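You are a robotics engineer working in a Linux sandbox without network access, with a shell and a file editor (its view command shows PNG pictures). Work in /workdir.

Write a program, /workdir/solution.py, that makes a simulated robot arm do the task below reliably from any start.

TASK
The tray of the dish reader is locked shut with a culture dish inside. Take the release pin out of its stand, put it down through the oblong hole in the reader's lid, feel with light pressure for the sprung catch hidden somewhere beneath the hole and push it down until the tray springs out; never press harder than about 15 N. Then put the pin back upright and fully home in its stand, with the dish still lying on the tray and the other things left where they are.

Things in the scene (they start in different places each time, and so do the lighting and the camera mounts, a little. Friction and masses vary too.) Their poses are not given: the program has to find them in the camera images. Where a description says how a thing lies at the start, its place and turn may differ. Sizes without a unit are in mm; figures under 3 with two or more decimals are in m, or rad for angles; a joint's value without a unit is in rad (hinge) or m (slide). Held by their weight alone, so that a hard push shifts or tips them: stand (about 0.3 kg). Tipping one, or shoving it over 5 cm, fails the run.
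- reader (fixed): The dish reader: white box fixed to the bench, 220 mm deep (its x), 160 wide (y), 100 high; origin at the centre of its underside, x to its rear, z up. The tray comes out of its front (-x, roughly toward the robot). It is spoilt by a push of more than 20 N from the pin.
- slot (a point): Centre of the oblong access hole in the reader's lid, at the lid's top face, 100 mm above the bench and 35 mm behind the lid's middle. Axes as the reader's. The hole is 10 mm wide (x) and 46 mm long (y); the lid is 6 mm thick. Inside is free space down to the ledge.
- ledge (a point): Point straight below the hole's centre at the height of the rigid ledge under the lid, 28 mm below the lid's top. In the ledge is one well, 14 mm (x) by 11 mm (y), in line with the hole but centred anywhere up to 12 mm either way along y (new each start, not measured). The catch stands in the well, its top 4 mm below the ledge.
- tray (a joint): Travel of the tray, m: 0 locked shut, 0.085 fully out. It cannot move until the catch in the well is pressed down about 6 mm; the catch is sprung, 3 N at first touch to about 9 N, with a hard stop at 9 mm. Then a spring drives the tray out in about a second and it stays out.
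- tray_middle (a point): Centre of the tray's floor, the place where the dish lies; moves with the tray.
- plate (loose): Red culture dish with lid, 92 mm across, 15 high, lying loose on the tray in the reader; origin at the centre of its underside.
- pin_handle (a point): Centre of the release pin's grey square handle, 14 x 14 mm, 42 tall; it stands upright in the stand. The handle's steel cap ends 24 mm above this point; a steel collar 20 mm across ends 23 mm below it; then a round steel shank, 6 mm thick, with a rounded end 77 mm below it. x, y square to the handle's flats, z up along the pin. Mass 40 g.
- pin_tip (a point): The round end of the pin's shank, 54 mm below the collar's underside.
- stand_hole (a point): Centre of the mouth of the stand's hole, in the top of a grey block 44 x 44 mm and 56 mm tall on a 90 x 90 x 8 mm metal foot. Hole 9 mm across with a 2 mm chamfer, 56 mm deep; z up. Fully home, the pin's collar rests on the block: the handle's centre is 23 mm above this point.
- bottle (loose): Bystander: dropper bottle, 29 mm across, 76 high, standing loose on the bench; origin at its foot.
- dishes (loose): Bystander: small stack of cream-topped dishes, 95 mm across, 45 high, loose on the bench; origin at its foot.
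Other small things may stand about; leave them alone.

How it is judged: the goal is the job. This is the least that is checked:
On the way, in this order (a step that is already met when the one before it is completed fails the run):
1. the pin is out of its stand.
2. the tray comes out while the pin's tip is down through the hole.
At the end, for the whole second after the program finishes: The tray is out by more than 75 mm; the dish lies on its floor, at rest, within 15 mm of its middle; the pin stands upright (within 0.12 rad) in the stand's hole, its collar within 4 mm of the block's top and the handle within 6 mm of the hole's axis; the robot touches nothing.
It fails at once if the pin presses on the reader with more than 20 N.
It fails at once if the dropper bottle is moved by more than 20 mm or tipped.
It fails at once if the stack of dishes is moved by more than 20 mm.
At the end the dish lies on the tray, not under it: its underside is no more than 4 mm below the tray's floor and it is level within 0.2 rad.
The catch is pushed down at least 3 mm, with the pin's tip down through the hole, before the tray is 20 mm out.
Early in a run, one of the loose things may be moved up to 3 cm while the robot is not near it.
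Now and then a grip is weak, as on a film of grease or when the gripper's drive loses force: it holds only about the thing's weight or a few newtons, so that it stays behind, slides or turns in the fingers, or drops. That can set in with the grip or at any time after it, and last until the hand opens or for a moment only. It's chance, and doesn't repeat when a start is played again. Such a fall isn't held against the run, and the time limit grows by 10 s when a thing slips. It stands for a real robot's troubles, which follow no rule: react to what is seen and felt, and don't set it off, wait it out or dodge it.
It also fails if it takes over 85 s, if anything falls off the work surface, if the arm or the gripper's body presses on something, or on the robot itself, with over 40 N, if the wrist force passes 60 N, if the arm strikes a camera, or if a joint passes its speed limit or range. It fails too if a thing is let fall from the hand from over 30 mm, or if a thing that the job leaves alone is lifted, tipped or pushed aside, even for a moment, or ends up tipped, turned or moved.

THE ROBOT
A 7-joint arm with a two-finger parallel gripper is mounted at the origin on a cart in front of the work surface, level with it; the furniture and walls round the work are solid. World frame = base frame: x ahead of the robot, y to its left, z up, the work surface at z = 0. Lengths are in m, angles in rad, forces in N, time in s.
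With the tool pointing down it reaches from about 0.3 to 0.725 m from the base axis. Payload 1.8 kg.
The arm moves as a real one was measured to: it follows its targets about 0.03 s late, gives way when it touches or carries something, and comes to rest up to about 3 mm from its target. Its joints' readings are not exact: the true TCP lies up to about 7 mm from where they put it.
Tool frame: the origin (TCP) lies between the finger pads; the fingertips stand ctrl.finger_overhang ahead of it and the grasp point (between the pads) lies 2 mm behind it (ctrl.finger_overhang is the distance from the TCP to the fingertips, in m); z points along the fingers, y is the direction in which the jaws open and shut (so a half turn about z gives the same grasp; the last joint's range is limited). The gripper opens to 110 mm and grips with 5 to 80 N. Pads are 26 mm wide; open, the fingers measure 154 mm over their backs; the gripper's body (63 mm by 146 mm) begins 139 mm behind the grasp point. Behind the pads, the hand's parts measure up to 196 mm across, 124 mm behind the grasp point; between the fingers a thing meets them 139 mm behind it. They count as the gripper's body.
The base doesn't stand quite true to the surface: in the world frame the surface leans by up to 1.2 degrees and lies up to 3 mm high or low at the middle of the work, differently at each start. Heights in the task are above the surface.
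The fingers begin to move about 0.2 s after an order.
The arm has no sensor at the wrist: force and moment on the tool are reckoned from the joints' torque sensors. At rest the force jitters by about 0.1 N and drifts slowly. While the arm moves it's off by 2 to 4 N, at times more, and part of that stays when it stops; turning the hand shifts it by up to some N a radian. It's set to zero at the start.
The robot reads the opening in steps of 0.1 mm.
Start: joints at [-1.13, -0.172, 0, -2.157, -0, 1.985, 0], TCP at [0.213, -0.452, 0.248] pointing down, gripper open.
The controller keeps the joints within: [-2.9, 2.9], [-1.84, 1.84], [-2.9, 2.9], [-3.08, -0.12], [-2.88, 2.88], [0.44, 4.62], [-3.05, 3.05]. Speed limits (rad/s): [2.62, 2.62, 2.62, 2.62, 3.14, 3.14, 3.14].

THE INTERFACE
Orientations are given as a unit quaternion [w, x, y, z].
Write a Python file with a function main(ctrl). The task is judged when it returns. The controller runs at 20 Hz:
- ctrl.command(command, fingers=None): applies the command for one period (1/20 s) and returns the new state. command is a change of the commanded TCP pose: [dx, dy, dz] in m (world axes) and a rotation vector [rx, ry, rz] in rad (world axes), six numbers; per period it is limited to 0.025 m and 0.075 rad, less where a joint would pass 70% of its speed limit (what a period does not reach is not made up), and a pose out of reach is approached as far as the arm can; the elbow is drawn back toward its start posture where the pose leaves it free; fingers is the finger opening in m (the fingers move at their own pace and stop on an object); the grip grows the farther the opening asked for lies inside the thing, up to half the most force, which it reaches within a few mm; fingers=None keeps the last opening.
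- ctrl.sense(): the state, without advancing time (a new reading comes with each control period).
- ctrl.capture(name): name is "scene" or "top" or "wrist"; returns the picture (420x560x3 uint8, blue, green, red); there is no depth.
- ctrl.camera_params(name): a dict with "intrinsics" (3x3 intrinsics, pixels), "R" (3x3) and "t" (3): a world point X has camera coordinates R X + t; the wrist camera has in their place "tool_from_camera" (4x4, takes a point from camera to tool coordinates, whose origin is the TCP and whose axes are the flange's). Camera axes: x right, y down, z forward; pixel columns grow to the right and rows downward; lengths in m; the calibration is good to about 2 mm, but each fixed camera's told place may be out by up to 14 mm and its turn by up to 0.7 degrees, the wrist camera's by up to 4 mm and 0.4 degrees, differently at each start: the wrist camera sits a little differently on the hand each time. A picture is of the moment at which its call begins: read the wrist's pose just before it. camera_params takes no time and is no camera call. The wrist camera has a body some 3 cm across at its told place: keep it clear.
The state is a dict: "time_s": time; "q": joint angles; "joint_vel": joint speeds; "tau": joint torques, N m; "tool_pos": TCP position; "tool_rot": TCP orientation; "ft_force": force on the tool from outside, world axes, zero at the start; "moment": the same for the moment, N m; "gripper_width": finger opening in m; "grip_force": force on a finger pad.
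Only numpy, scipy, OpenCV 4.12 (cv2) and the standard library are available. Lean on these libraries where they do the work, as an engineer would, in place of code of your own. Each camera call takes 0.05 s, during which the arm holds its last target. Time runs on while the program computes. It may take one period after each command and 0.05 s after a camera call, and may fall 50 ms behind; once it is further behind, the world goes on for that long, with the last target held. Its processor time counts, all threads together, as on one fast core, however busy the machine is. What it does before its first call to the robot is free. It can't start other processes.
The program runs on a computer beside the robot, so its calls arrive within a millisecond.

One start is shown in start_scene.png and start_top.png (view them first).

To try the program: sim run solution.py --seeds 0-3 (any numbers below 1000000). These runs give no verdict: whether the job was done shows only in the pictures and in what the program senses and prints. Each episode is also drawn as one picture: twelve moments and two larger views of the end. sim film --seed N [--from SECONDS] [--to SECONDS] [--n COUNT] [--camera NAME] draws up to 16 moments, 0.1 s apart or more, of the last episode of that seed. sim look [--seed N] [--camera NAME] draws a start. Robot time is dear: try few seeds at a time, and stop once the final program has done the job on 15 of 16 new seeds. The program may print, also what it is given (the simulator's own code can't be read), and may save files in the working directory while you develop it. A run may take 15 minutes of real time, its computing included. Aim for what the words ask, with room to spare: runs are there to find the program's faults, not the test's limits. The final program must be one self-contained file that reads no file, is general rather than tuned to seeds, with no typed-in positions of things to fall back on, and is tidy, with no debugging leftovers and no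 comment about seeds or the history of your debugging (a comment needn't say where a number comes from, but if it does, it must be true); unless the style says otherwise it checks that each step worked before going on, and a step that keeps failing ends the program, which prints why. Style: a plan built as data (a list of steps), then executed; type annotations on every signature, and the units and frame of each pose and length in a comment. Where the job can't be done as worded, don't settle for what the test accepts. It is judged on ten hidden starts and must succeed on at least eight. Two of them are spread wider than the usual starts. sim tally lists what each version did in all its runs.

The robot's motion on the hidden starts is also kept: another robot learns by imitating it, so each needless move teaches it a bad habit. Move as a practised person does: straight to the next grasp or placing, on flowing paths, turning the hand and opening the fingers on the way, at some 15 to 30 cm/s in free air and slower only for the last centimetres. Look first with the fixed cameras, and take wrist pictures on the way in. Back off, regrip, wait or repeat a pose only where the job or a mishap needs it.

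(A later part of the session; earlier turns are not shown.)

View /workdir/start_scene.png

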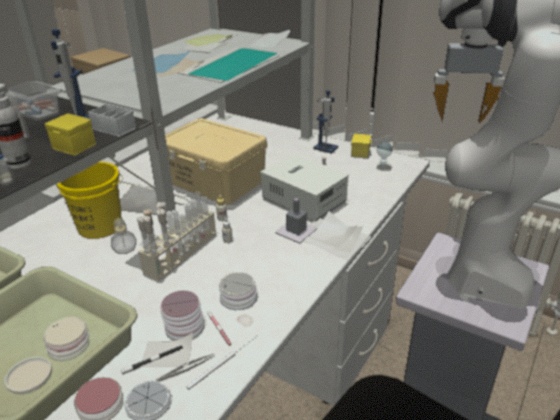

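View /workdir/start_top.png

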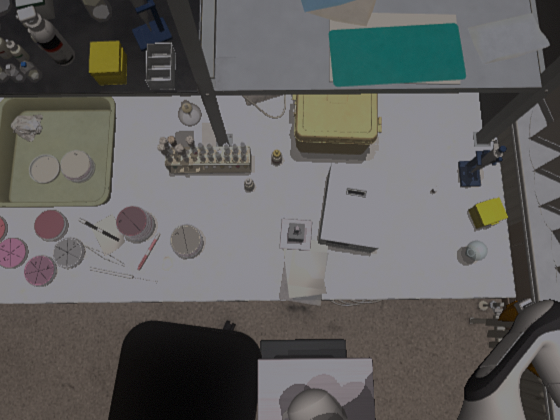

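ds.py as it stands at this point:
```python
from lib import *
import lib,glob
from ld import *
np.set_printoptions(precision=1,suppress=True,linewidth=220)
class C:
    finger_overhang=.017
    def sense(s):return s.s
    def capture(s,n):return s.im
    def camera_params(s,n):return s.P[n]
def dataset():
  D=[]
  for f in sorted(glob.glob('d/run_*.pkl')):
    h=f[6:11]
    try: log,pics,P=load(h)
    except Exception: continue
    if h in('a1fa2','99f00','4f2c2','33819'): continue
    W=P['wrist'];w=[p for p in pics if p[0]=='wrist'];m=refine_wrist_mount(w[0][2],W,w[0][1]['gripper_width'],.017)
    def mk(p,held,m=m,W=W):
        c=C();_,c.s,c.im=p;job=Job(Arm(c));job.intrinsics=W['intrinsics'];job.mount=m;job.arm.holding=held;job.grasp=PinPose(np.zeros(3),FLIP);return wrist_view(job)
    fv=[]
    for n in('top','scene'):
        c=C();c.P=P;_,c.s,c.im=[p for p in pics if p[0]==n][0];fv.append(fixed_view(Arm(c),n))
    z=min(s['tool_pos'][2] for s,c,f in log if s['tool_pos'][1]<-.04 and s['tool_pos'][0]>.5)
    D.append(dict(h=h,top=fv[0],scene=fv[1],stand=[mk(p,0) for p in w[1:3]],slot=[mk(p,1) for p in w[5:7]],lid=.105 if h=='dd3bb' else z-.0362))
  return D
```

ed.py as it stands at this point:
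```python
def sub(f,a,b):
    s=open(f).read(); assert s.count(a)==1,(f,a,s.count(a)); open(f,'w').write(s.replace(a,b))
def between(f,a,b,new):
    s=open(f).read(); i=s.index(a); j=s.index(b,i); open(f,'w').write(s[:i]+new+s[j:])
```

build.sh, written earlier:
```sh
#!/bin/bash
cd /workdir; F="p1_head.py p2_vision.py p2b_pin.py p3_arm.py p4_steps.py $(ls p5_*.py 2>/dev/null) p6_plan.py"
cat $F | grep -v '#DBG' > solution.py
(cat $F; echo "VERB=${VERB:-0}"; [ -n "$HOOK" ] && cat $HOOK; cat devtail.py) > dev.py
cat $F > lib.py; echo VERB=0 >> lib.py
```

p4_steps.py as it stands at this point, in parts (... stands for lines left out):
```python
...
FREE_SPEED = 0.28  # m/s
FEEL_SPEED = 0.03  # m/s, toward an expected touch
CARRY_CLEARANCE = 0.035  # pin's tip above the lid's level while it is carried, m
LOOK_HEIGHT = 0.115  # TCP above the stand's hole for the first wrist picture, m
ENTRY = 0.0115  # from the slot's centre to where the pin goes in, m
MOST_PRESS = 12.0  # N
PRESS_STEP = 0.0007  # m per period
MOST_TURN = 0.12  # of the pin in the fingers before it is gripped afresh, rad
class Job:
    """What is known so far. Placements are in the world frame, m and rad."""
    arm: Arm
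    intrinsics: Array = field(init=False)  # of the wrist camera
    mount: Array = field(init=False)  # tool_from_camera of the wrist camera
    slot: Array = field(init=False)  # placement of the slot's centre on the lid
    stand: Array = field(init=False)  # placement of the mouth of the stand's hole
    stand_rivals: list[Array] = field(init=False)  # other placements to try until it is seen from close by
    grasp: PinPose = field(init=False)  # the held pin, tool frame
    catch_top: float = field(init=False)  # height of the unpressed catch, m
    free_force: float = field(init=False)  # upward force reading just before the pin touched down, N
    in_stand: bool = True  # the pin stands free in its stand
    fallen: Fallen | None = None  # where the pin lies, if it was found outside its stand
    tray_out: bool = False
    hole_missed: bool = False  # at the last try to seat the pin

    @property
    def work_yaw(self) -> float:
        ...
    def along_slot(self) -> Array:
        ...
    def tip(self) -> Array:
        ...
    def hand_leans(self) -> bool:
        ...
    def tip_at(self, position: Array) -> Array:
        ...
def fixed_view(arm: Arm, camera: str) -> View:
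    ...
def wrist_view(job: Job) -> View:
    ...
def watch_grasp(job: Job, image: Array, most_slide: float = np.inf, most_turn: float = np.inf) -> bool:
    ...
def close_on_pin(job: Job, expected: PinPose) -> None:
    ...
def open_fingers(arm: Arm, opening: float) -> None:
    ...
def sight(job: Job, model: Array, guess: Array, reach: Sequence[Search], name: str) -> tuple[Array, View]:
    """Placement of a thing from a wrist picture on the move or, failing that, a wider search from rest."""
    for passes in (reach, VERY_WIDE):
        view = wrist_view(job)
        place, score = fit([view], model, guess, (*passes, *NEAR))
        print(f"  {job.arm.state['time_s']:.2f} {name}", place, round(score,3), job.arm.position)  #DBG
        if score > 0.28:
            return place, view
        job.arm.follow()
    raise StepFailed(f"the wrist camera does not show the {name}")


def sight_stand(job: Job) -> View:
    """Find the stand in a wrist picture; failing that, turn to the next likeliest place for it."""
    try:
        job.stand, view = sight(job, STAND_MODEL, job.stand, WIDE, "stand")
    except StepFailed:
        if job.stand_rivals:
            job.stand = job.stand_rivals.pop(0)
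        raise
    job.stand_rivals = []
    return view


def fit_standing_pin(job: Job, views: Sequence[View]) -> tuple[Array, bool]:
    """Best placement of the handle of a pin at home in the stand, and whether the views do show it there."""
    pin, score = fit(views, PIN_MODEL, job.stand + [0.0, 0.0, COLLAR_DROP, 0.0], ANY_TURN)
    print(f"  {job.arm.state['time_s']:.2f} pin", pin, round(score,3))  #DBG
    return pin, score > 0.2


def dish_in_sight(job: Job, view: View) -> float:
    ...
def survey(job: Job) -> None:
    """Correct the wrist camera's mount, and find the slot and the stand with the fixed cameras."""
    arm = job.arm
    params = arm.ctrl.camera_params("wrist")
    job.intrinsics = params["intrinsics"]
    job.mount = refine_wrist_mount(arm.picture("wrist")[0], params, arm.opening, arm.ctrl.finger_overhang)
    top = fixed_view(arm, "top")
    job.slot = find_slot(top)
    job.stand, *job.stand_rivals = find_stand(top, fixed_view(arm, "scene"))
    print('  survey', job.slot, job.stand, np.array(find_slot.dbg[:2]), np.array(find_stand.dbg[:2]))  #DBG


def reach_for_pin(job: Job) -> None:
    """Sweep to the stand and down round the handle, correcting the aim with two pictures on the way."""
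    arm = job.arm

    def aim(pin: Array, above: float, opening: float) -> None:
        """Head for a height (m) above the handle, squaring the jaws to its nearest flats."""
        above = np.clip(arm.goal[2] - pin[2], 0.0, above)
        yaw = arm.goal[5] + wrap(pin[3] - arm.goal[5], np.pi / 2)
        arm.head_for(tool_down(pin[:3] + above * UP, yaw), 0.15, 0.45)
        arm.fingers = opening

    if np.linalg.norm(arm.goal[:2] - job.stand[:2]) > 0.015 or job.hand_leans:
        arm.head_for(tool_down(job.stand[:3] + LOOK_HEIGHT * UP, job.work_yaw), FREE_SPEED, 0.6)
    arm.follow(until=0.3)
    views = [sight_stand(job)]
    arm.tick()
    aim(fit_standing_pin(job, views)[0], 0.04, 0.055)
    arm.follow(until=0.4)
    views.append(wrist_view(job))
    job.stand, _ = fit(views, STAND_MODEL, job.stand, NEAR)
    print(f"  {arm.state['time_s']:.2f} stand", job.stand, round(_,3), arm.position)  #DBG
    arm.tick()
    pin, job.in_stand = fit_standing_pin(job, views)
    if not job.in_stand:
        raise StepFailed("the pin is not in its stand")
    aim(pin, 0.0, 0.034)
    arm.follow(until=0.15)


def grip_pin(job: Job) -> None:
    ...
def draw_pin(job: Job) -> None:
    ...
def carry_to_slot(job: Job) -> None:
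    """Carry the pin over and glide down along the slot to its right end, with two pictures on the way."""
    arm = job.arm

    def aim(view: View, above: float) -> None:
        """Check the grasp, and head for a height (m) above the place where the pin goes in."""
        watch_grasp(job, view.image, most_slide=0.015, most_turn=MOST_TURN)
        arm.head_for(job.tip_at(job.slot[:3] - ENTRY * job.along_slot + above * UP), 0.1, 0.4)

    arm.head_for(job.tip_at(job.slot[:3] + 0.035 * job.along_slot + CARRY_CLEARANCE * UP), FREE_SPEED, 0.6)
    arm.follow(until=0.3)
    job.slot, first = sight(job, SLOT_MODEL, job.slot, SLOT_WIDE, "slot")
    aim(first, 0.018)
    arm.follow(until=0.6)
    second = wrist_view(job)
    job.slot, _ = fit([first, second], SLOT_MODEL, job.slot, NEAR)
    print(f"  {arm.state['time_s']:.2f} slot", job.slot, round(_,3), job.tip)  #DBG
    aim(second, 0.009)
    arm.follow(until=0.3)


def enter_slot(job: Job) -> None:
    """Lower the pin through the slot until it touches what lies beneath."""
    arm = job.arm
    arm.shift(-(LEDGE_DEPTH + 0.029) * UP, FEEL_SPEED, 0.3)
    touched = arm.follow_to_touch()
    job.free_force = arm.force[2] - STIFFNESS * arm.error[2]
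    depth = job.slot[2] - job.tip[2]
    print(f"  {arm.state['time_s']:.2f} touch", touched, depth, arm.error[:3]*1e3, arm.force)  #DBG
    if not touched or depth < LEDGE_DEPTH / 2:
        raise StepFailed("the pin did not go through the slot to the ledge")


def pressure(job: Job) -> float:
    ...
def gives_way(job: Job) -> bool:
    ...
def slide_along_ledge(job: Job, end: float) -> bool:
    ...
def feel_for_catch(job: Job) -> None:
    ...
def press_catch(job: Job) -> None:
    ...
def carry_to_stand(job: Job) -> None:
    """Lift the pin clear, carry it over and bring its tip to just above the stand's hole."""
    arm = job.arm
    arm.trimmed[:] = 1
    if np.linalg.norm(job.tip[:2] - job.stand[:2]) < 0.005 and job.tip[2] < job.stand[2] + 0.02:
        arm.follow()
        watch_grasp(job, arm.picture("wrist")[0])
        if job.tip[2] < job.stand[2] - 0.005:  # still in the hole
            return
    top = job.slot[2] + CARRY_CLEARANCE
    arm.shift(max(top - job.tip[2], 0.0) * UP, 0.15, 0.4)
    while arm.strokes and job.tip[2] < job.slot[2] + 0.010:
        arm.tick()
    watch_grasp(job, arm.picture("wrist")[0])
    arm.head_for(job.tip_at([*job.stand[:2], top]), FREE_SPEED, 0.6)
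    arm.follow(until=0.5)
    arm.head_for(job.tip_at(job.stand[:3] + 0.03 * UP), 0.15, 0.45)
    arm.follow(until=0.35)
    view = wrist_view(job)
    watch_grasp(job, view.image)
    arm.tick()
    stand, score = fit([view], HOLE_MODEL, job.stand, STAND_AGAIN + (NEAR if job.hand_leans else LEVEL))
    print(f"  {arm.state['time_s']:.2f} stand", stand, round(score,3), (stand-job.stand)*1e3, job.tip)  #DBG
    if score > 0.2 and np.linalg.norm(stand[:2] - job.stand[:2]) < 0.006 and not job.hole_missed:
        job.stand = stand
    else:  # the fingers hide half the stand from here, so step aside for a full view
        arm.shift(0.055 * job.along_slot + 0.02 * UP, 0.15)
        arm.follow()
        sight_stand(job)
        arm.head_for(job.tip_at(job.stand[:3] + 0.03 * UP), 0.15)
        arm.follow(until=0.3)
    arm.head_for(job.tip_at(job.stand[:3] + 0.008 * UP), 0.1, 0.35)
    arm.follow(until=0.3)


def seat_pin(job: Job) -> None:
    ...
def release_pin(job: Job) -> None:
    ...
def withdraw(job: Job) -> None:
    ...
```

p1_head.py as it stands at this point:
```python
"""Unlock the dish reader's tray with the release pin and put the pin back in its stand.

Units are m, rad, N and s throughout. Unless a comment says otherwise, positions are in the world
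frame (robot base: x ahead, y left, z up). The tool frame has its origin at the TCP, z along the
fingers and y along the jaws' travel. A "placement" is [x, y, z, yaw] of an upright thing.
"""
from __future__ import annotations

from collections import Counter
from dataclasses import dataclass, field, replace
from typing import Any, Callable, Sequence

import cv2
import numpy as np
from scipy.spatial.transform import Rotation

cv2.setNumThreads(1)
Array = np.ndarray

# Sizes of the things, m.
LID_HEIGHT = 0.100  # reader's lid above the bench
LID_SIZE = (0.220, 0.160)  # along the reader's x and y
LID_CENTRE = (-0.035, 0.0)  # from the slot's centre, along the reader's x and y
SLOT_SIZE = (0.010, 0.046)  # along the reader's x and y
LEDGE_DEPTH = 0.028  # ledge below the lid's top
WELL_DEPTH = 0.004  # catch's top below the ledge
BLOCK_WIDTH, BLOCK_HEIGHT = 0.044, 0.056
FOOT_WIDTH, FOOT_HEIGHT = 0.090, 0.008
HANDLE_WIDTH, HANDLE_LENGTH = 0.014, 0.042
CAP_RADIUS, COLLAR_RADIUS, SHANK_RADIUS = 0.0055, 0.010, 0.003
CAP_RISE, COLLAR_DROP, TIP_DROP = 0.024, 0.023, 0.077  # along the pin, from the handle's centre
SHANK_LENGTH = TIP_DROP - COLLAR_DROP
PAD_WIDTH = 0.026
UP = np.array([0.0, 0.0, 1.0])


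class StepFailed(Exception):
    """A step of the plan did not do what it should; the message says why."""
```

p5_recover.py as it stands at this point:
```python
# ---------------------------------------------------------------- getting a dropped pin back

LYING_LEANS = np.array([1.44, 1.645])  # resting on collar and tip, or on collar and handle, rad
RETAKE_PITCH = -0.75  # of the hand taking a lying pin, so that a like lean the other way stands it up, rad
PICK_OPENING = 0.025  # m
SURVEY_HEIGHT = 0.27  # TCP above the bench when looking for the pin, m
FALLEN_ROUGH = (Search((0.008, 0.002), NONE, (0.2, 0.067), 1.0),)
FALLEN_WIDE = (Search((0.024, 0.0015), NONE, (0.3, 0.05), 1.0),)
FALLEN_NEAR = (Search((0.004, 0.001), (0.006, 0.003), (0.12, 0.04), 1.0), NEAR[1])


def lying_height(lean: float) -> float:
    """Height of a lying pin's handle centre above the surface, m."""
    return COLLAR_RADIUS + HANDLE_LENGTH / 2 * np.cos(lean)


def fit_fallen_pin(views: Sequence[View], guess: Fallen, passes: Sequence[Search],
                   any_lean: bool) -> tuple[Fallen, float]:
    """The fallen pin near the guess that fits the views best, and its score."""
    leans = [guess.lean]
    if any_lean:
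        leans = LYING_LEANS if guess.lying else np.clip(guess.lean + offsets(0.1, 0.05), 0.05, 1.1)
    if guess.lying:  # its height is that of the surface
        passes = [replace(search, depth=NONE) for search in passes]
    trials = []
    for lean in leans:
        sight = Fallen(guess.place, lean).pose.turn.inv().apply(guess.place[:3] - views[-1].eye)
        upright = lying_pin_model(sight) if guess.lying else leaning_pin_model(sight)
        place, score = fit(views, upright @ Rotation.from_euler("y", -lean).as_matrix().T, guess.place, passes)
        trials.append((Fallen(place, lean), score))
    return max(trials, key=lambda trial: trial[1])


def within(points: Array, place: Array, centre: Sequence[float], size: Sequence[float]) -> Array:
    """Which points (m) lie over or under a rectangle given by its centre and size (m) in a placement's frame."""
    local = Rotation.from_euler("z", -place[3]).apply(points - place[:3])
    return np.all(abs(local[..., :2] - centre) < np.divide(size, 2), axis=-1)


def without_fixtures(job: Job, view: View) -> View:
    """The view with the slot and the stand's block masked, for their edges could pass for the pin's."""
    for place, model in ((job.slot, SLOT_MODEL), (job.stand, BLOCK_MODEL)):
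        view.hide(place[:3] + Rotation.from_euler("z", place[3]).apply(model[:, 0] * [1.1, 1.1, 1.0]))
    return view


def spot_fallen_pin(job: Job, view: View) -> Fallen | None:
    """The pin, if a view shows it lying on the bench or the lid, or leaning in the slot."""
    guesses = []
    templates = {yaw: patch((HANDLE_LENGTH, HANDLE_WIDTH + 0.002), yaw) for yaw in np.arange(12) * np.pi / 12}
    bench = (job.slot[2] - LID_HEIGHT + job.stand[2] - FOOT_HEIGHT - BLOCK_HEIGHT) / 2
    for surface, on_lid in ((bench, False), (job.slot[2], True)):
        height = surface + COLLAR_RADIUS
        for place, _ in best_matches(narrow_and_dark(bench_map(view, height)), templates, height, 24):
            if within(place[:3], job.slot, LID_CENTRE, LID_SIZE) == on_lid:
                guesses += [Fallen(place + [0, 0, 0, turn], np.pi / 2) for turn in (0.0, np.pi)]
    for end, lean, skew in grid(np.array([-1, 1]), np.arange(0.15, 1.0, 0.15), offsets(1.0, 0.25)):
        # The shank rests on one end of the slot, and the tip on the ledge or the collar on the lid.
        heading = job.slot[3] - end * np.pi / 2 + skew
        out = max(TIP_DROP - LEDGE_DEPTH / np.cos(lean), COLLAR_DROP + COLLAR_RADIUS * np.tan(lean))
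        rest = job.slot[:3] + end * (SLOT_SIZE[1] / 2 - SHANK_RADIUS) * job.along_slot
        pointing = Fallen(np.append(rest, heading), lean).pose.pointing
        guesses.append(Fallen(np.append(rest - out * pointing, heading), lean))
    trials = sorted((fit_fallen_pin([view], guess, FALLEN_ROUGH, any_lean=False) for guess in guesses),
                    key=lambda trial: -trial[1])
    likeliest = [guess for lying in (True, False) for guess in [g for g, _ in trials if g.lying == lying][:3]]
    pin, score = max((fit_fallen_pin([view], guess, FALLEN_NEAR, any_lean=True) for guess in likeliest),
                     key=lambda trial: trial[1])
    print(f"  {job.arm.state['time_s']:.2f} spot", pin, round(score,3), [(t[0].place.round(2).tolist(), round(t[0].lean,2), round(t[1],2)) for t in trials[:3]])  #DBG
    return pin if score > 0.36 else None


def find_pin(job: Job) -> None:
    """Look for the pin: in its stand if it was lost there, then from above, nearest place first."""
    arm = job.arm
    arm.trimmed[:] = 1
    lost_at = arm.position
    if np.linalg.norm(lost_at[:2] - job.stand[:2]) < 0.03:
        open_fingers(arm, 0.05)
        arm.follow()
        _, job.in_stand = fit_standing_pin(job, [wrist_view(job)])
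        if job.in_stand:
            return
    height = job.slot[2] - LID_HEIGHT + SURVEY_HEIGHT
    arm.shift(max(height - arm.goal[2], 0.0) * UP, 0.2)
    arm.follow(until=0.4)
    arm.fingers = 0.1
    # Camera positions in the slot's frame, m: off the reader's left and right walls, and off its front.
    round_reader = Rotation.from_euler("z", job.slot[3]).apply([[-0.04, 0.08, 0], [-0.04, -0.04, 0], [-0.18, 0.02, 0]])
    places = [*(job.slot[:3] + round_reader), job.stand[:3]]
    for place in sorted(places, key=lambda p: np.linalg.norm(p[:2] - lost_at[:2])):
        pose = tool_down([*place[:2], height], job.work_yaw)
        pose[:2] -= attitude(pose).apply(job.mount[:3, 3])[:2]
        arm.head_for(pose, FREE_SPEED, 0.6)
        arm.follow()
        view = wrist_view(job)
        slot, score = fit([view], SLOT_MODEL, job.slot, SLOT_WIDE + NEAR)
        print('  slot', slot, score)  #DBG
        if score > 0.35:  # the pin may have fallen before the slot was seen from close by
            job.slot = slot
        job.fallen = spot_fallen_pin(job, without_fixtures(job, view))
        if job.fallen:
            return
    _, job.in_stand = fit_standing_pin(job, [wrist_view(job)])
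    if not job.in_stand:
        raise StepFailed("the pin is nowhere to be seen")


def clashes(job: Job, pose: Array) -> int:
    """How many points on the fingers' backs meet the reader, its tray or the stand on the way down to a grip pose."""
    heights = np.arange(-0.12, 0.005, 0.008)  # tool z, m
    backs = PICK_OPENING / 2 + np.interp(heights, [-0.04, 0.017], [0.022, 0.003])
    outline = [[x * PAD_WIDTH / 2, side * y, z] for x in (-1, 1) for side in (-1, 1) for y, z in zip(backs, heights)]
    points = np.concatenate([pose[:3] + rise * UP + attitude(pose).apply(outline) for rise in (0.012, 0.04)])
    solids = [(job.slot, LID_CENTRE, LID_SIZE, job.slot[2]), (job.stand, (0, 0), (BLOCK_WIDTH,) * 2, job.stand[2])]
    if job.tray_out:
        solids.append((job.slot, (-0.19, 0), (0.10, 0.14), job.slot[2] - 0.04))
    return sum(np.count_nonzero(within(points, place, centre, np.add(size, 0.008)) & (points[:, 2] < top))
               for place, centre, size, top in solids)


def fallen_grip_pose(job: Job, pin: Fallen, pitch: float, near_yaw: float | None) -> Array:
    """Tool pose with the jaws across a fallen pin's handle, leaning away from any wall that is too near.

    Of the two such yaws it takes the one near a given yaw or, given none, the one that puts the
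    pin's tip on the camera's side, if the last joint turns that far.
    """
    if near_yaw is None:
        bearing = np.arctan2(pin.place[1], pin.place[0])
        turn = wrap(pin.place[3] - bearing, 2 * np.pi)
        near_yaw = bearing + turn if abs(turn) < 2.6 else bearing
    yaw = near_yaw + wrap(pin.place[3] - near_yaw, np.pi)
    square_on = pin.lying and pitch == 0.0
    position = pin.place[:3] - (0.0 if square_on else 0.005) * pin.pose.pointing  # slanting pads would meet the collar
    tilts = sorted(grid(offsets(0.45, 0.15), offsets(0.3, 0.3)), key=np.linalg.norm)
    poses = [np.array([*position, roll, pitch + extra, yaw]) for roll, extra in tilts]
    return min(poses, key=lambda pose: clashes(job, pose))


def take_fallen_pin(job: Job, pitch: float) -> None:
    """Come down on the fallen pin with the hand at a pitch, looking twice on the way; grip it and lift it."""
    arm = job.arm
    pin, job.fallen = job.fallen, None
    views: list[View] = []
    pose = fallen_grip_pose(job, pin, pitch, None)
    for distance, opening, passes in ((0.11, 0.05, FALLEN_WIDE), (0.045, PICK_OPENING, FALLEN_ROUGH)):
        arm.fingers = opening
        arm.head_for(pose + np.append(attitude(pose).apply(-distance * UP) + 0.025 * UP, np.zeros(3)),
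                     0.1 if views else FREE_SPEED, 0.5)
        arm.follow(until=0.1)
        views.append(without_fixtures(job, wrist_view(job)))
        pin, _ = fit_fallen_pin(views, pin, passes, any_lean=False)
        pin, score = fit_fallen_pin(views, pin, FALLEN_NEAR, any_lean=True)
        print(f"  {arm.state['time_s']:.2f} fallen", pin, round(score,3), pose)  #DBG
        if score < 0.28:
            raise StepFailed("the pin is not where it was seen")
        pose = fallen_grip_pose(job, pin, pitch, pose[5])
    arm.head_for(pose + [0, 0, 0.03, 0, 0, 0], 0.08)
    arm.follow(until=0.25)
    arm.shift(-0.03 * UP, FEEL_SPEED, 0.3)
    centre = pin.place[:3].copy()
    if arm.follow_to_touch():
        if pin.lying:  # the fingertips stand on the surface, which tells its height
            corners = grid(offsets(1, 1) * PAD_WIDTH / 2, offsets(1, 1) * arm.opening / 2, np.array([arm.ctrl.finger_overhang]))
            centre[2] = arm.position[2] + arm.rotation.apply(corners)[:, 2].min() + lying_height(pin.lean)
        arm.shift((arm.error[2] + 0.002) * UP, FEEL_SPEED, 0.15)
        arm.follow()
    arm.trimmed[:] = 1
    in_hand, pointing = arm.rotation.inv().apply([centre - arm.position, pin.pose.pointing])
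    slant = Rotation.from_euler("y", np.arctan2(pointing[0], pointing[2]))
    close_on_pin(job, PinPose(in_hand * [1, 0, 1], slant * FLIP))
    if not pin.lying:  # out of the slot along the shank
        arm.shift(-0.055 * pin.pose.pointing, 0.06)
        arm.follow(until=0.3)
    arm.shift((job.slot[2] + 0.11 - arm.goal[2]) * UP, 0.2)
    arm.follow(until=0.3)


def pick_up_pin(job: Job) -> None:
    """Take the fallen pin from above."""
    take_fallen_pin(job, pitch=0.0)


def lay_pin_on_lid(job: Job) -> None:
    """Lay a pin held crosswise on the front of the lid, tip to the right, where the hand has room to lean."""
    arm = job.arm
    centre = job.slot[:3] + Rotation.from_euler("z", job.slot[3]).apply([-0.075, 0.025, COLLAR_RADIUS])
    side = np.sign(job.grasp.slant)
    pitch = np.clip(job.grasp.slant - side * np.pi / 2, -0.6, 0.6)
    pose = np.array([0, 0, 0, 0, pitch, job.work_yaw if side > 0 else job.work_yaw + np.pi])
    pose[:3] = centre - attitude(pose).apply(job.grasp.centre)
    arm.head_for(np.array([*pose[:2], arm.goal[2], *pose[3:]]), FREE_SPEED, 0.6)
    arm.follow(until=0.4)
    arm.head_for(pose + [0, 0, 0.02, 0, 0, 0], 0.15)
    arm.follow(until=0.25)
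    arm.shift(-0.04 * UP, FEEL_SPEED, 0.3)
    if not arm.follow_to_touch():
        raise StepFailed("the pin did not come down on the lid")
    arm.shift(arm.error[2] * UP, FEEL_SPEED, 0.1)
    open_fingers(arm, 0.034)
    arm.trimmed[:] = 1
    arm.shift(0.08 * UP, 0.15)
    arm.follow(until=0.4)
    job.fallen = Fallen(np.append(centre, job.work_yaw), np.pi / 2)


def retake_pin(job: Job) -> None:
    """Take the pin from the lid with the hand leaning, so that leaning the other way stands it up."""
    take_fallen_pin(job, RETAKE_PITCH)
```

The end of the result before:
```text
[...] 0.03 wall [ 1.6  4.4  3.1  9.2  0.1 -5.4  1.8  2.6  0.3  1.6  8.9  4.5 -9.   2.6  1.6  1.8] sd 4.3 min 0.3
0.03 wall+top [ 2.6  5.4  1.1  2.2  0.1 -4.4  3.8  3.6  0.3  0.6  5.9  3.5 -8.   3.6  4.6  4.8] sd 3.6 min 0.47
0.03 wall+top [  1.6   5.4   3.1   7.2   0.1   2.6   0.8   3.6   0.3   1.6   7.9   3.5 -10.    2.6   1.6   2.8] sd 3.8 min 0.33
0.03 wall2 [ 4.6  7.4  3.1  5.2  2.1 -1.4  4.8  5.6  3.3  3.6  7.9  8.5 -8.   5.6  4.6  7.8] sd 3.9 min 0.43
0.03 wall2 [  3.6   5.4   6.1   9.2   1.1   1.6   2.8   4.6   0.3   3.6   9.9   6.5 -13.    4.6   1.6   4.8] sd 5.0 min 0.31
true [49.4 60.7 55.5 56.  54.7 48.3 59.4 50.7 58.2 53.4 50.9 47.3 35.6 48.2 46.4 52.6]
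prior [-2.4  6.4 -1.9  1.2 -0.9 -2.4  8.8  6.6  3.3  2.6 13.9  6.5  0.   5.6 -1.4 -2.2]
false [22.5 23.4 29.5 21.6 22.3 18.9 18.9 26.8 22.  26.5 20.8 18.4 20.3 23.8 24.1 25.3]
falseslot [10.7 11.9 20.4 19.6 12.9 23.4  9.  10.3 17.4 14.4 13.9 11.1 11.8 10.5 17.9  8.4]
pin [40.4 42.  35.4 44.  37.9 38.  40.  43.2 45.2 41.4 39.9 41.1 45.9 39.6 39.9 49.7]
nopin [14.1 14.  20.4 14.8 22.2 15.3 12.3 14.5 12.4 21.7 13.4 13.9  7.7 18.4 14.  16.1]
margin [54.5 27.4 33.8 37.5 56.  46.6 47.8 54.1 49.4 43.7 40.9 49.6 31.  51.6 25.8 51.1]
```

```bash
cd /workdir; cat > t10.py <<'E'
from ds import *
np.set_printoptions(precision=4)
D={d['h']:d for d in dataset()};o=[]
for h in('dd3bb','4a2b0','fe2fe'):
  d=D[h];g,_=fit(d['slot'][:1],SLOT_MODEL,find_slot(d['top']),SLOT_WIDE+NEAR)
  for v in d['slot']:
    s=g[:3]-v.eye;p=g.copy();p[:3]+=s/s[2]*(d['lid']-g[2]);p,sc=fit([v],SLOT_MODEL,p,LEVEL);print(h,p,sc,v.eye)
    u0=v.project(p[:3]).round().astype(int)-[16,42]
    z=cv2.resize(cv2.convertScaleAbs(v.image[u0[1]:u0[1]+84,u0[0]:u0[0]+32],alpha=1.3),None,fx=10,fy=10,interpolation=cv2.INTER_CUBIC)
    for u in v.project(p[:3]+Rotation.from_euler('z',p[3]).apply(SLOT_MODEL[:,0])): cv2.circle(z,tuple(((u-u0+.5)*10).astype(int)),2,(0,0,255),-1)
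    o.append(z)
cv2.imwrite('m.png',np.hstack(o))
for h in('dd3bb','4a2b0','fe2fe'):
  log,pics,P=load(h);w=[p for p in pics if p[0]=='wrist'];print(refine_wrist_mount(w[0][2],P['wrist'],w[0][1]['gripper_width'],.017)[:3,3]-P['wrist']['tool_from_camera'][:3,3])
E
python3 t10.py
```

View /workdir/m.png

```text
dd3bb [ 0.602  -0.1582  0.105   0.025 ] 0.6165869832038879 [ 0.5972 -0.2022  0.4135]
dd3bb [ 0.6018 -0.1574  0.105   0.025 ] 0.5073243975639343 [ 0.5992 -0.2119  0.4125]
4a2b0 [ 0.6073 -0.1326  0.0989 -0.245 ] 0.7481648325920105 [ 0.587  -0.1461  0.4128]
4a2b0 [ 0.607  -0.1325  0.0989 -0.245 ] 0.603468656539917 [ 0.5952 -0.1762  0.4083]
fe2fe [ 0.5987 -0.0968  0.0992 -0.2   ] 0.7317039370536804 [ 0.5814 -0.1078  0.4131]
fe2fe [ 0.599  -0.0965  0.0992 -0.2   ] 0.7254403233528137 [ 0.5883 -0.1337  0.4117]
[0.0001 0.0001 0.0013]
[ 0.0024 -0.0005  0.002 ]
[-0.0011  0.0007  0.002 ]
```

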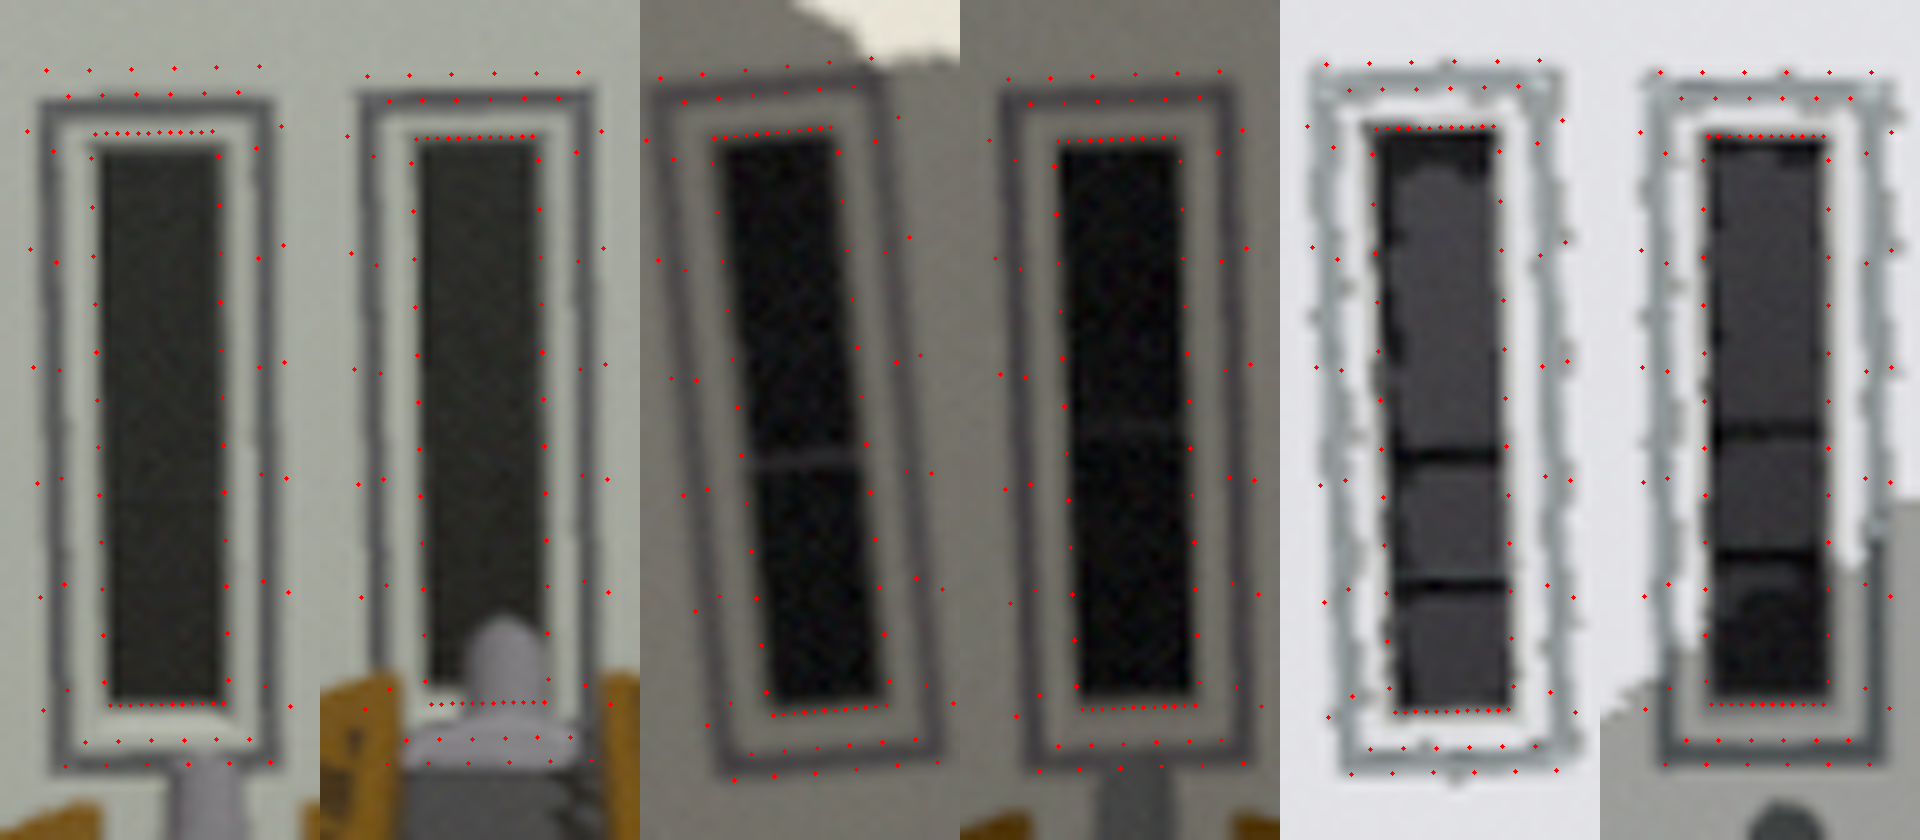

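```bash
cd /workdir; python3 - <<'E'
from ed import *
sub('p4_steps.py','''    for passes in (reach, VERY_WIDE):''','''    for passes, least_score in ((reach, 0.27), (VERY_WIDE, 0.2)):''')
sub('p4_steps.py','if score > 0.28:','if score > least_score:')
between('p4_steps.py','def sight_stand','def fit_standing_pin','''def note_slot(job: Job, slot: Array, view: View) -> None:
    """Keep a placement of the slot, moved along the view's line of sight to a height that suits the stand's."""
    level = job.stand[2] - FOOT_HEIGHT - BLOCK_HEIGHT + LID_HEIGHT
    slack = 0.004 + BENCH_LEAN * np.linalg.norm(slot[:2] - job.stand[:2])
    ray = slot[:3] - view.eye
    job.slot = slot + np.append(ray / ray[2] * (np.clip(slot[2], level - slack, level + slack) - slot[2]), 0.0)


''')
sub('p1_head.py','LID_HEIGHT =','BENCH_LEAN = 0.021  # at most, rad\nLID_HEIGHT =')
sub('p1_head.py','# Sizes of the things, m.','# Sizes of the things, m unless marked.')
sub('p4_steps.py','''    views = [sight_stand(job)]
    arm.tick()
    aim(fit_standing_pin(job, views)[0], 0.04, 0.055)''','''    job.stand, first = sight(job, STAND_MODEL, job.stand, WIDE, "stand")
    arm.tick()
    aim(fit_standing_pin(job, [first])[0], 0.04, 0.055)''')
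sub('p4_steps.py','''    views.append(wrist_view(job))
    job.stand, _ =''','''    views = [first, wrist_view(job)]
    job.stand, _ =''')
sub('p4_steps.py','''    pin, job.in_stand = fit_standing_pin(job, views)
    if not job.in_stand:
        raise StepFailed("the pin is not in its stand")
''','''    pin, seen = fit_standing_pin(job, views)
    if not seen:
        job.in_stand = not job.pin_seen  # before it is first seen, the place is wrong rather than the pin gone
        raise StepFailed("the pin is not seen in its stand")
    job.pin_seen = True
''')
sub('p4_steps.py','''    if np.linalg.norm(arm.goal[:2] - job.stand[:2]) > 0.015 or job.hand_leans:
''','''    if not job.pin_seen and job.stand_guesses:
        job.stand = job.stand_guesses.pop(0)
    if np.linalg.norm(arm.goal[:2] - job.stand[:2]) > 0.015 or job.hand_leans:
''')
sub('p4_steps.py','''    stand_rivals: list[Array] = field(init=False)  # other placements to try until it is seen from close by
''','')
sub('p4_steps.py','''    in_stand: bool = True''','''    stand_guesses: list[Array] = field(default_factory=list)  # untried placements from the fixed cameras
    pin_seen: bool = False  # in its stand, from close by
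    in_stand: bool = True''')
sub('p4_steps.py','''    job.stand, *job.stand_rivals = find_stand(top, fixed_view(arm, "scene"))
''','''    job.stand_guesses = find_stand(top, fixed_view(arm, "scene"))
    job.stand = job.stand_guesses[0]
''')
sub('p4_steps.py','        sight_stand(job)\n','        job.stand, _ = sight(job, HOLE_MODEL, job.stand, WIDE, "stand")\n')
sub('p4_steps.py','''    job.slot, first = sight(job, SLOT_MODEL, job.slot, SLOT_WIDE, "slot")
    aim(first, 0.018)''','''    slot, first = sight(job, SLOT_MODEL, job.slot, SLOT_WIDE, "slot")
    note_slot(job, slot, first)
    aim(first, 0.02)''')
sub('p4_steps.py','''    job.slot, _ = fit([first, second], SLOT_MODEL, job.slot, NEAR)
''','''    slot, _ = fit([first, second], SLOT_MODEL, job.slot, NEAR)
    note_slot(job, slot, second)
''')
sub('p4_steps.py','aim(second, 0.009)','aim(second, 0.013)')
sub('p4_steps.py','(LEDGE_DEPTH + 0.029)','(LEDGE_DEPTH + 0.035)')
sub('p4_steps.py','depth < LEDGE_DEPTH / 2','depth < 0.4 * LEDGE_DEPTH')
sub('p4_steps.py','return pin, score > 0.2','return pin, score > 0.21')
sub('p4_steps.py','if score > 0.2 and np','if score > 0.17 and np')
sub('p5_recover.py','            job.slot = slot\n','            note_slot(job, slot, view)\n')
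E
./build.sh; sim run dev.py --seeds 20-27 > o1.txt; grep -v ' red \| grasp' o1.txt
```

```text
seed 20: ran (18.12 s, 0.17 s of it while the program computed)
  peaks (forces smoothed over 0.04 s; joint_speed as a share of its limit): {'wrist_N': 7.52, 'joint_speed': 0.28}
  printed:
      survey [ 0.6  -0.18  0.1   0.  ] [ 0.568   0.0585  0.064  -0.18  ] [1.6048 1.1831] [1.3097 1.0382]
      2.70 stand [ 0.5698  0.0767  0.069  -0.195 ] 0.299 [0.561  0.0478 0.1794]
      2.80 pin [0.5684 0.0762 0.092  0.079 ] 0.411
      3.30 stand [ 0.5698  0.0772  0.067  -0.195 ] 0.295 [0.5683 0.0695 0.1494]
      3.40 pin [0.5684 0.0768 0.09   0.137 ] 0.409
      4.50 gripped 0.011868 39.9966704883451 [-0.4  0.   0. ] 0.0 0.30423954129219055
      6.35 slot [ 0.6022 -0.1558  0.09    0.025 ] 0.679 [ 0.5982 -0.1364  0.2115]
      6.60 slot [ 0.6019 -0.1564  0.0941  0.025 ] 0.613 [ 0.6    -0.1458  0.134 ]
      8.40 touch True 0.017065395856135687 [ 0.2465 -0.1126  2.2744] [0.099  0.7698 6.5888]
      9.35 found at 1.6023274543117962 21.06539585613569
      13.30 stand [ 0.5692  0.0772  0.067  -0.18  ] 0.263 [-0.6  0.   0.  15. ] [0.5696 0.0763 0.0997]
      15.40 seat 0.055116728331349674 [0.3782 0.0137 2.7232] [-1.7446  0.4206 13.7429]
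      16.60 pin [ 0.5692  0.0777  0.09   -0.102 ] 0.394
    Done: the tray is out and the pin is back in its stand.
    id dd3bb
seed 21: ran (19.15 s, 0.15 s of it while the program computed)
  peaks (forces smoothed over 0.04 s; joint_speed as a share of its limit): {'wrist_N': 9.58, 'joint_speed': 0.36}
  printed:
      survey [ 0.6475 -0.145   0.1    -0.2   ] [0.4875 0.0625 0.064  0.54  ] [1.6429 1.151 ] [1.3904 1.097 ]
      2.55 stand [0.4732 0.053  0.065  0.485 ] 0.497 [0.48   0.0491 0.1804]
      2.65 pin [0.4748 0.0535 0.088  0.251 ] 0.432
      3.15 stand [0.4732 0.0528 0.066  0.485 ] 0.451 [0.4797 0.0564 0.1467]
      3.25 pin [0.4748 0.0533 0.089  0.289 ] 0.416
      4.35 gripped 0.011868 39.99157667687541 [0. 0. 0.] 0.0 0.3716762959957123
      6.25 slot [ 0.6333 -0.1457  0.099  -0.24  ] 0.767 [ 0.6459 -0.1031  0.2106]
      6.60 slot [ 0.6333 -0.1457  0.099  -0.24  ] 0.759 [ 0.6495 -0.1223  0.1325]
      8.70 touch True 0.026781378723767735 [ 0.0731 -0.0965  1.5586] [ 0.8027 -1.0701  5.2978]
      10.30 found at 8.584223184203136 30.781378723767737
      14.35 stand [0.4741 0.0525 0.066  0.5   ] 0.465 [ 0.9 -0.3  0.  15. ] [0.4728 0.0531 0.0992]
      16.45 seat 0.05478046425838516 [0.5366 0.2161 3.0594] [-0.1136  0.4649 11.7904]
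      17.65 pin [0.4755 0.0528 0.089  1.182 ] 0.43
    Done: the tray is out and the pin is back in its stand.
    id 40d79
seed 22: ran (19.61 s, 0.11 s of it while the program computed)
  peaks (forces smoothed over 0.04 s; joint_speed as a share of its limit): {'wrist_N': 8.22, 'joint_speed': 0.29}
  printed:
      survey [ 0.6025 -0.205   0.1     0.1   ] [0.5485 0.177  0.064  0.    ] [1.6318 0.8847] [1.5306 1.0858]
      3.05 stand [ 0.5498  0.1884  0.06   -0.015 ] 0.446 [0.5443 0.1686 0.1787]
      3.15 pin [ 0.5503  0.1889  0.083  -0.131 ] 0.442
      3.65 stand [ 0.5498  0.1884  0.061  -0.015 ] 0.449 [0.5497 0.1841 0.1434]
      3.75 pin [ 0.5505  0.1886  0.084  -0.151 ] 0.448
      4.85 gripped 0.011868 39.997100941836834 [0.4 0.  0. ] 0.0 0.44878384470939636
      7.15 slot [ 0.6093 -0.1918  0.095   0.1   ] 0.824 [ 0.5963 -0.155   0.2113]
      7.40 slot [ 0.6093 -0.1917  0.094   0.1   ] 0.785 [ 0.6003 -0.1718  0.1341]
      9.60 touch True 0.02902865394966682 [0.111  0.1054 2.3115] [0.6931 1.1319 6.8028]
      10.95 found at -7.032337961754969 29.250341867638404
      14.85 stand [ 0.5501  0.1881  0.061  -0.03  ] 0.363 [  0.3  -0.3   0.  -15. ] [0.5498 0.1874 0.0944]
      16.95 seat 0.05498913363090561 [ 0.4788 -0.2921  2.8503] [-4.0858  0.898  11.4761]
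      18.15 pin [0.5506 0.1878 0.084  0.184 ] 0.455
    Done: the tray is out and the pin is back in its stand.
    id 170d8
seed 23: ran (19.92 s, 0.17 s of it while the program computed)
  peaks (forces smoothed over 0.04 s; joint_speed as a share of its limit): {'wrist_N': 7.56, 'joint_speed': 0.34}
  printed:
      survey [ 0.625  -0.1575  0.1    -0.2   ] [ 0.5035  0.1995  0.064  -0.516 ] [1.6096 1.078 ] [1.5515 0.7948]
      3.05 stand [ 0.4998  0.2152  0.065  -0.436 ] 0.545 [0.5002 0.1904 0.1792]
      3.15 pin [ 0.4996  0.2156  0.088  -0.376 ] 0.391
      3.65 stand [ 0.4998  0.2152  0.065  -0.436 ] 0.487 [0.501  0.2096 0.1466]
      3.75 pin [ 0.4996  0.2154  0.088  -0.416 ] 0.407
      4.85 gripped 0.011868 40.00037821708247 [0.4   0.    0.004] -0.01 0.3454986810684204
      7.15 slot [ 0.626  -0.1397  0.102  -0.225 ] 0.781 [ 0.6254 -0.1091  0.2113]
      7.40 slot [ 0.626  -0.1394  0.1    -0.225 ] 0.652 [ 0.6318 -0.125   0.1348]
      9.40 touch True 0.023801318128307825 [0.3505 0.4275 1.5378] [-2.2161 -0.9566  5.5244]
      10.55 found at 2.763773165653821 27.801318128307827
      15.10 stand [ 0.4995  0.2155  0.065  -0.436 ] 0.343 [-0.3  0.3  0.   0. ] [0.4995 0.215  0.0987]
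      17.20 seat 0.05521433325862875 [0.4097 0.2593 2.6252] [-3.8127 -2.5114 13.0808]
      18.40 pin [ 0.4993  0.2157  0.088  -0.124 ] 0.431
    Done: the tray is out and the pin is back in its stand.
    id 51b98
seed 24: ran (35.93 s, 0.28 s of it while the program computed)
  peaks (forces smoothed over 0.04 s; joint_speed as a share of its limit): {'wrist_N': 8.61, 'joint_speed': 0.3}
  printed:
      survey [ 0.59  -0.155  0.1    0.   ] [0.4775 0.182  0.064  0.384 ] [1.5915 1.2382] [1.2895 1.0995]
      2.95 stand [0.4932 0.1721 0.06   0.449 ] 0.505 [0.4732 0.1718 0.1797]
      3.05 pin [0.4927 0.1719 0.083  0.019 ] 0.422
      3.55 stand [0.4931 0.1718 0.063  0.449 ] 0.507 [0.4875 0.1752 0.1432]
      3.65 pin [0.4924 0.1713 0.086  0.039 ] 0.409
      4.75 gripped 0.011868 40.25007603408085 [-1.1995  0.     -0.036 ] -0.029999999999999995 0.38541874289512634
      6.90 slot [ 0.6051 -0.1684  0.094   0.015 ] 0.729 [ 0.5864 -0.1146  0.2114]
      7.40 slot [ 0.6052 -0.1685  0.093   0.015 ] 0.695 [ 0.5951 -0.1458  0.1259]
      9.60 touch True 0.028735693368343238 [ 0.4456 -0.1254  2.604 ] [-1.9156  1.6562  5.9911]
    10.7 s: could not feel for the catch: the pin has slipped in the fingers
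      13.30 stand [0.4931 0.1721 0.063  0.434 ] 0.494 [  0.    0.3   0.  -15. ] [0.4931 0.1711 0.0959]
      15.25 seat 0.05157898598152108 [ 0.3031 -0.048   1.7602] [0.602  1.9597 4.6888]
      15.65 stand [0.4934 0.173  0.061  0.419 ] 0.373 [0.4935 0.171  0.0842]
      15.75 pin [0.4927 0.1744 0.084  0.047 ] 0.49
      16.30 stand [0.4931 0.172  0.063  0.434 ] 0.403 [0.4925 0.175  0.0841]
      16.40 pin [0.4928 0.1731 0.086  0.082 ] 0.457
      17.50 gripped 0.011316 39.99820980370913 [-0.2    0.    -0.004] -0.02 0.3226643204689026
    17.9 s: could not draw the pin: the pin has slipped in the fingers
    18.1 s: could not carry the pin to its stand: the pin has left the fingers
      18.55 pin [0.4929 0.172  0.086  0.142 ] 0.4
      18.55 stand [0.4931 0.1719 0.062  0.449 ] 0.493 [0.492  0.1726 0.1571]
      18.70 pin [0.4929 0.1724 0.085  0.137 ] 0.391
      19.25 stand [0.4931 0.1717 0.063  0.449 ] 0.5 [0.4923 0.1726 0.1351]
      19.35 pin [0.4929 0.1724 0.086  0.175 ] 0.39
      20.45 gripped 0.011316 40.00169108342297 [0.2   0.    0.002] -0.01 0.3221842646598816
      22.65 slot [ 0.6052 -0.1683  0.094   0.    ] 0.755 [ 0.6004 -0.124   0.2045]
      22.95 slot [ 0.6051 -0.1684  0.095   0.    ] 0.74 [ 0.6049 -0.1415  0.1268]
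      25.15 touch True 0.029648987522483877 [ 0.3891 -0.1535  1.6911] [-0.9322  1.4839  5.9557]
      26.50 found at 5.358141276389061 33.64898752248388
      31.00 stand [0.4931 0.1717 0.063  0.449 ] 0.39 [0. 0. 0. 0.] [0.4928 0.1718 0.0963]
      33.10 seat 0.05487008968516091 [0.3412 0.1206 2.9697] [-5.4136 -0.2723  8.9885]
      34.30 pin [0.4929 0.1703 0.086  0.039 ] 0.422
    Done: the tray is out and the pin is back in its stand.
    id a1c64
seed 25: ran (19.89 s, 0.19 s of it while the program computed)
  peaks (forces smoothed over 0.04 s; joint_speed as a share of its limit): {'wrist_N': 8.27, 'joint_speed': 0.3}
  printed:
      survey [ 0.585  -0.2325  0.1    -0.1   ] [ 0.3895  0.155   0.064  -0.18  ] [1.7053 0.8911] [1.3981 0.9973]
      2.75 stand [ 0.4015  0.1653  0.064  -0.155 ] 0.433 [0.386  0.1443 0.1799]
      2.85 pin [ 0.402   0.1653  0.087  -0.097 ] 0.404
      3.35 stand [ 0.4015  0.1653  0.064  -0.155 ] 0.427 [0.3974 0.1618 0.1458]
      3.45 pin [ 0.4015  0.1655  0.087  -0.097 ] 0.384
      4.55 gripped 0.011868 39.995560157694854 [0.4 0.  0. ] 0.0 0.3694857656955719
      7.05 slot [ 0.5985 -0.2258  0.096  -0.075 ] 0.766 [ 0.5838 -0.1888  0.2112]
      7.30 slot [ 0.5985 -0.2258  0.096  -0.075 ] 0.765 [ 0.5901 -0.2008  0.1349]
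      9.50 touch True 0.02921125214654581 [0.2253 0.0552 2.1289] [-2.4409  1.1833  8.3313]
      11.00 found at -4.710692864641668 29.34907046460353
      15.10 stand [ 0.4027  0.1642  0.064  -0.155 ] 0.383 [ 1.2 -1.1  0.   0. ] [0.4011 0.1654 0.0972]
      17.15 seat 0.05385591198795195 [0.4135 0.4096 2.4842] [-3.9183  0.0725 10.4885]
      18.35 pin [ 0.4034  0.1649  0.087  -0.039 ] 0.438
    Done: the tray is out and the pin is back in its stand.
    id 07877
seed 26: ran (19.92 s, 0.12 s of it while the program computed)
  peaks (forces smoothed over 0.04 s; joint_speed as a share of its limit): {'wrist_N': 8.3, 'joint_speed': 0.3}
  printed:
      survey [ 0.595 -0.185  0.1    0.1  ] [0.521 0.213 0.064 0.516] [1.6034 0.9078] [1.5498 1.0708]
      3.10 stand [0.5353 0.2145 0.058  0.451 ] 0.51 [0.5165 0.202  0.179 ]
      3.20 pin [0.5355 0.2147 0.081  0.431 ] 0.318
      3.70 stand [0.535  0.2138 0.058  0.451 ] 0.462 [0.5304 0.2135 0.1421]
      3.80 pin [0.5352 0.2138 0.081  0.451 ] 0.341
      4.90 gripped 0.011868 40.52376509891474 [-0.6  0.   0. ] 0.0 0.3916691839694977
      7.25 slot [ 0.6168 -0.1868  0.088   0.125 ] 0.637 [ 0.5894 -0.1393  0.2114]
      7.70 slot [ 0.6169 -0.1854  0.087   0.125 ] 0.657 [ 0.5994 -0.1674  0.1246]
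      9.60 touch True 0.019704157017100404 [0.3244 0.1853 2.6354] [0.3144 1.6747 4.9795]
      10.55 found at 0.5841092663062399 23.704157017100407
      15.15 stand [0.535  0.2132 0.058  0.451 ] 0.453 [ 0.  -0.6  0.   0. ] [0.5349 0.2131 0.091 ]
      17.25 seat 0.05485633808514787 [0.4646 0.1831 2.9836] [-3.577  -1.0199  9.944 ]
      18.45 pin [0.5352 0.2134 0.081  0.197 ] 0.427
    Done: the tray is out and the pin is back in its stand.
    id e5a5e
seed 27: ran (18.15 s, 0.15 s of it while the program computed)
  peaks (forces smoothed over 0.04 s; joint_speed as a share of its limit): {'wrist_N': 7.37, 'joint_speed': 0.38}
  printed:
      survey [ 0.635 -0.195  0.1   -0.1  ] [0.6175 0.0305 0.064  0.36  ] [1.6814 1.1681] [1.5496 1.1928]
      2.75 stand [0.6091 0.0402 0.065  0.36  ] 0.534 [0.611  0.0226 0.1795]
      2.85 pin [0.6087 0.0393 0.088  0.576 ] 0.418
      3.55 stand [0.6091 0.0399 0.065  0.36  ] 0.488 [0.6112 0.0372 0.1427]
      3.65 pin [0.6086 0.0394 0.088  0.594 ] 0.42
      4.75 gripped 0.011868 39.99646023322384 [-0.6    0.    -0.006] -0.01 0.3606613278388977
      6.50 slot [ 0.6265 -0.1841  0.096  -0.1   ] 0.744 [ 0.6359 -0.1493  0.2115]
      6.75 slot [ 0.6262 -0.1844  0.096  -0.1   ] 0.727 [ 0.6377 -0.1623  0.1342]
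      8.90 touch True 0.02711917978923467 [0.5243 0.2352 2.719 ] [-2.5248 -1.4055  5.2759]
      9.35 found at -5.686498755169368 31.119179789234675
      13.35 stand [0.6088 0.0399 0.065  0.36  ] 0.429 [-0.3  0.   0.   0. ] [0.6088 0.0391 0.098 ]
      15.45 seat 0.055032683213272135 [ 0.7118 -0.208   2.8073] [-4.77   -0.5031  8.8052]
      16.65 pin [ 0.6091  0.0383  0.088  -0.206 ] 0.418
    Done: the tray is out and the pin is back in its stand.
    id daa58
seed 20 drawn, picture: /workdir/pics/film_49_20.png
seed 21 drawn, picture: /workdir/pics/film_49_21.png
seed 22 drawn, picture: /workdir/pics/film_49_22.png
seed 23 drawn, picture: /workdir/pics/film_49_23.png
seed 24 drawn, picture: /workdir/pics/film_49_24.png
seed 25 drawn, picture: /workdir/pics/film_49_25.png
seed 26 drawn, picture: /workdir/pics/film_49_26.png
seed 27 drawn, picture: /workdir/pics/film_49_27.png
8 run
```

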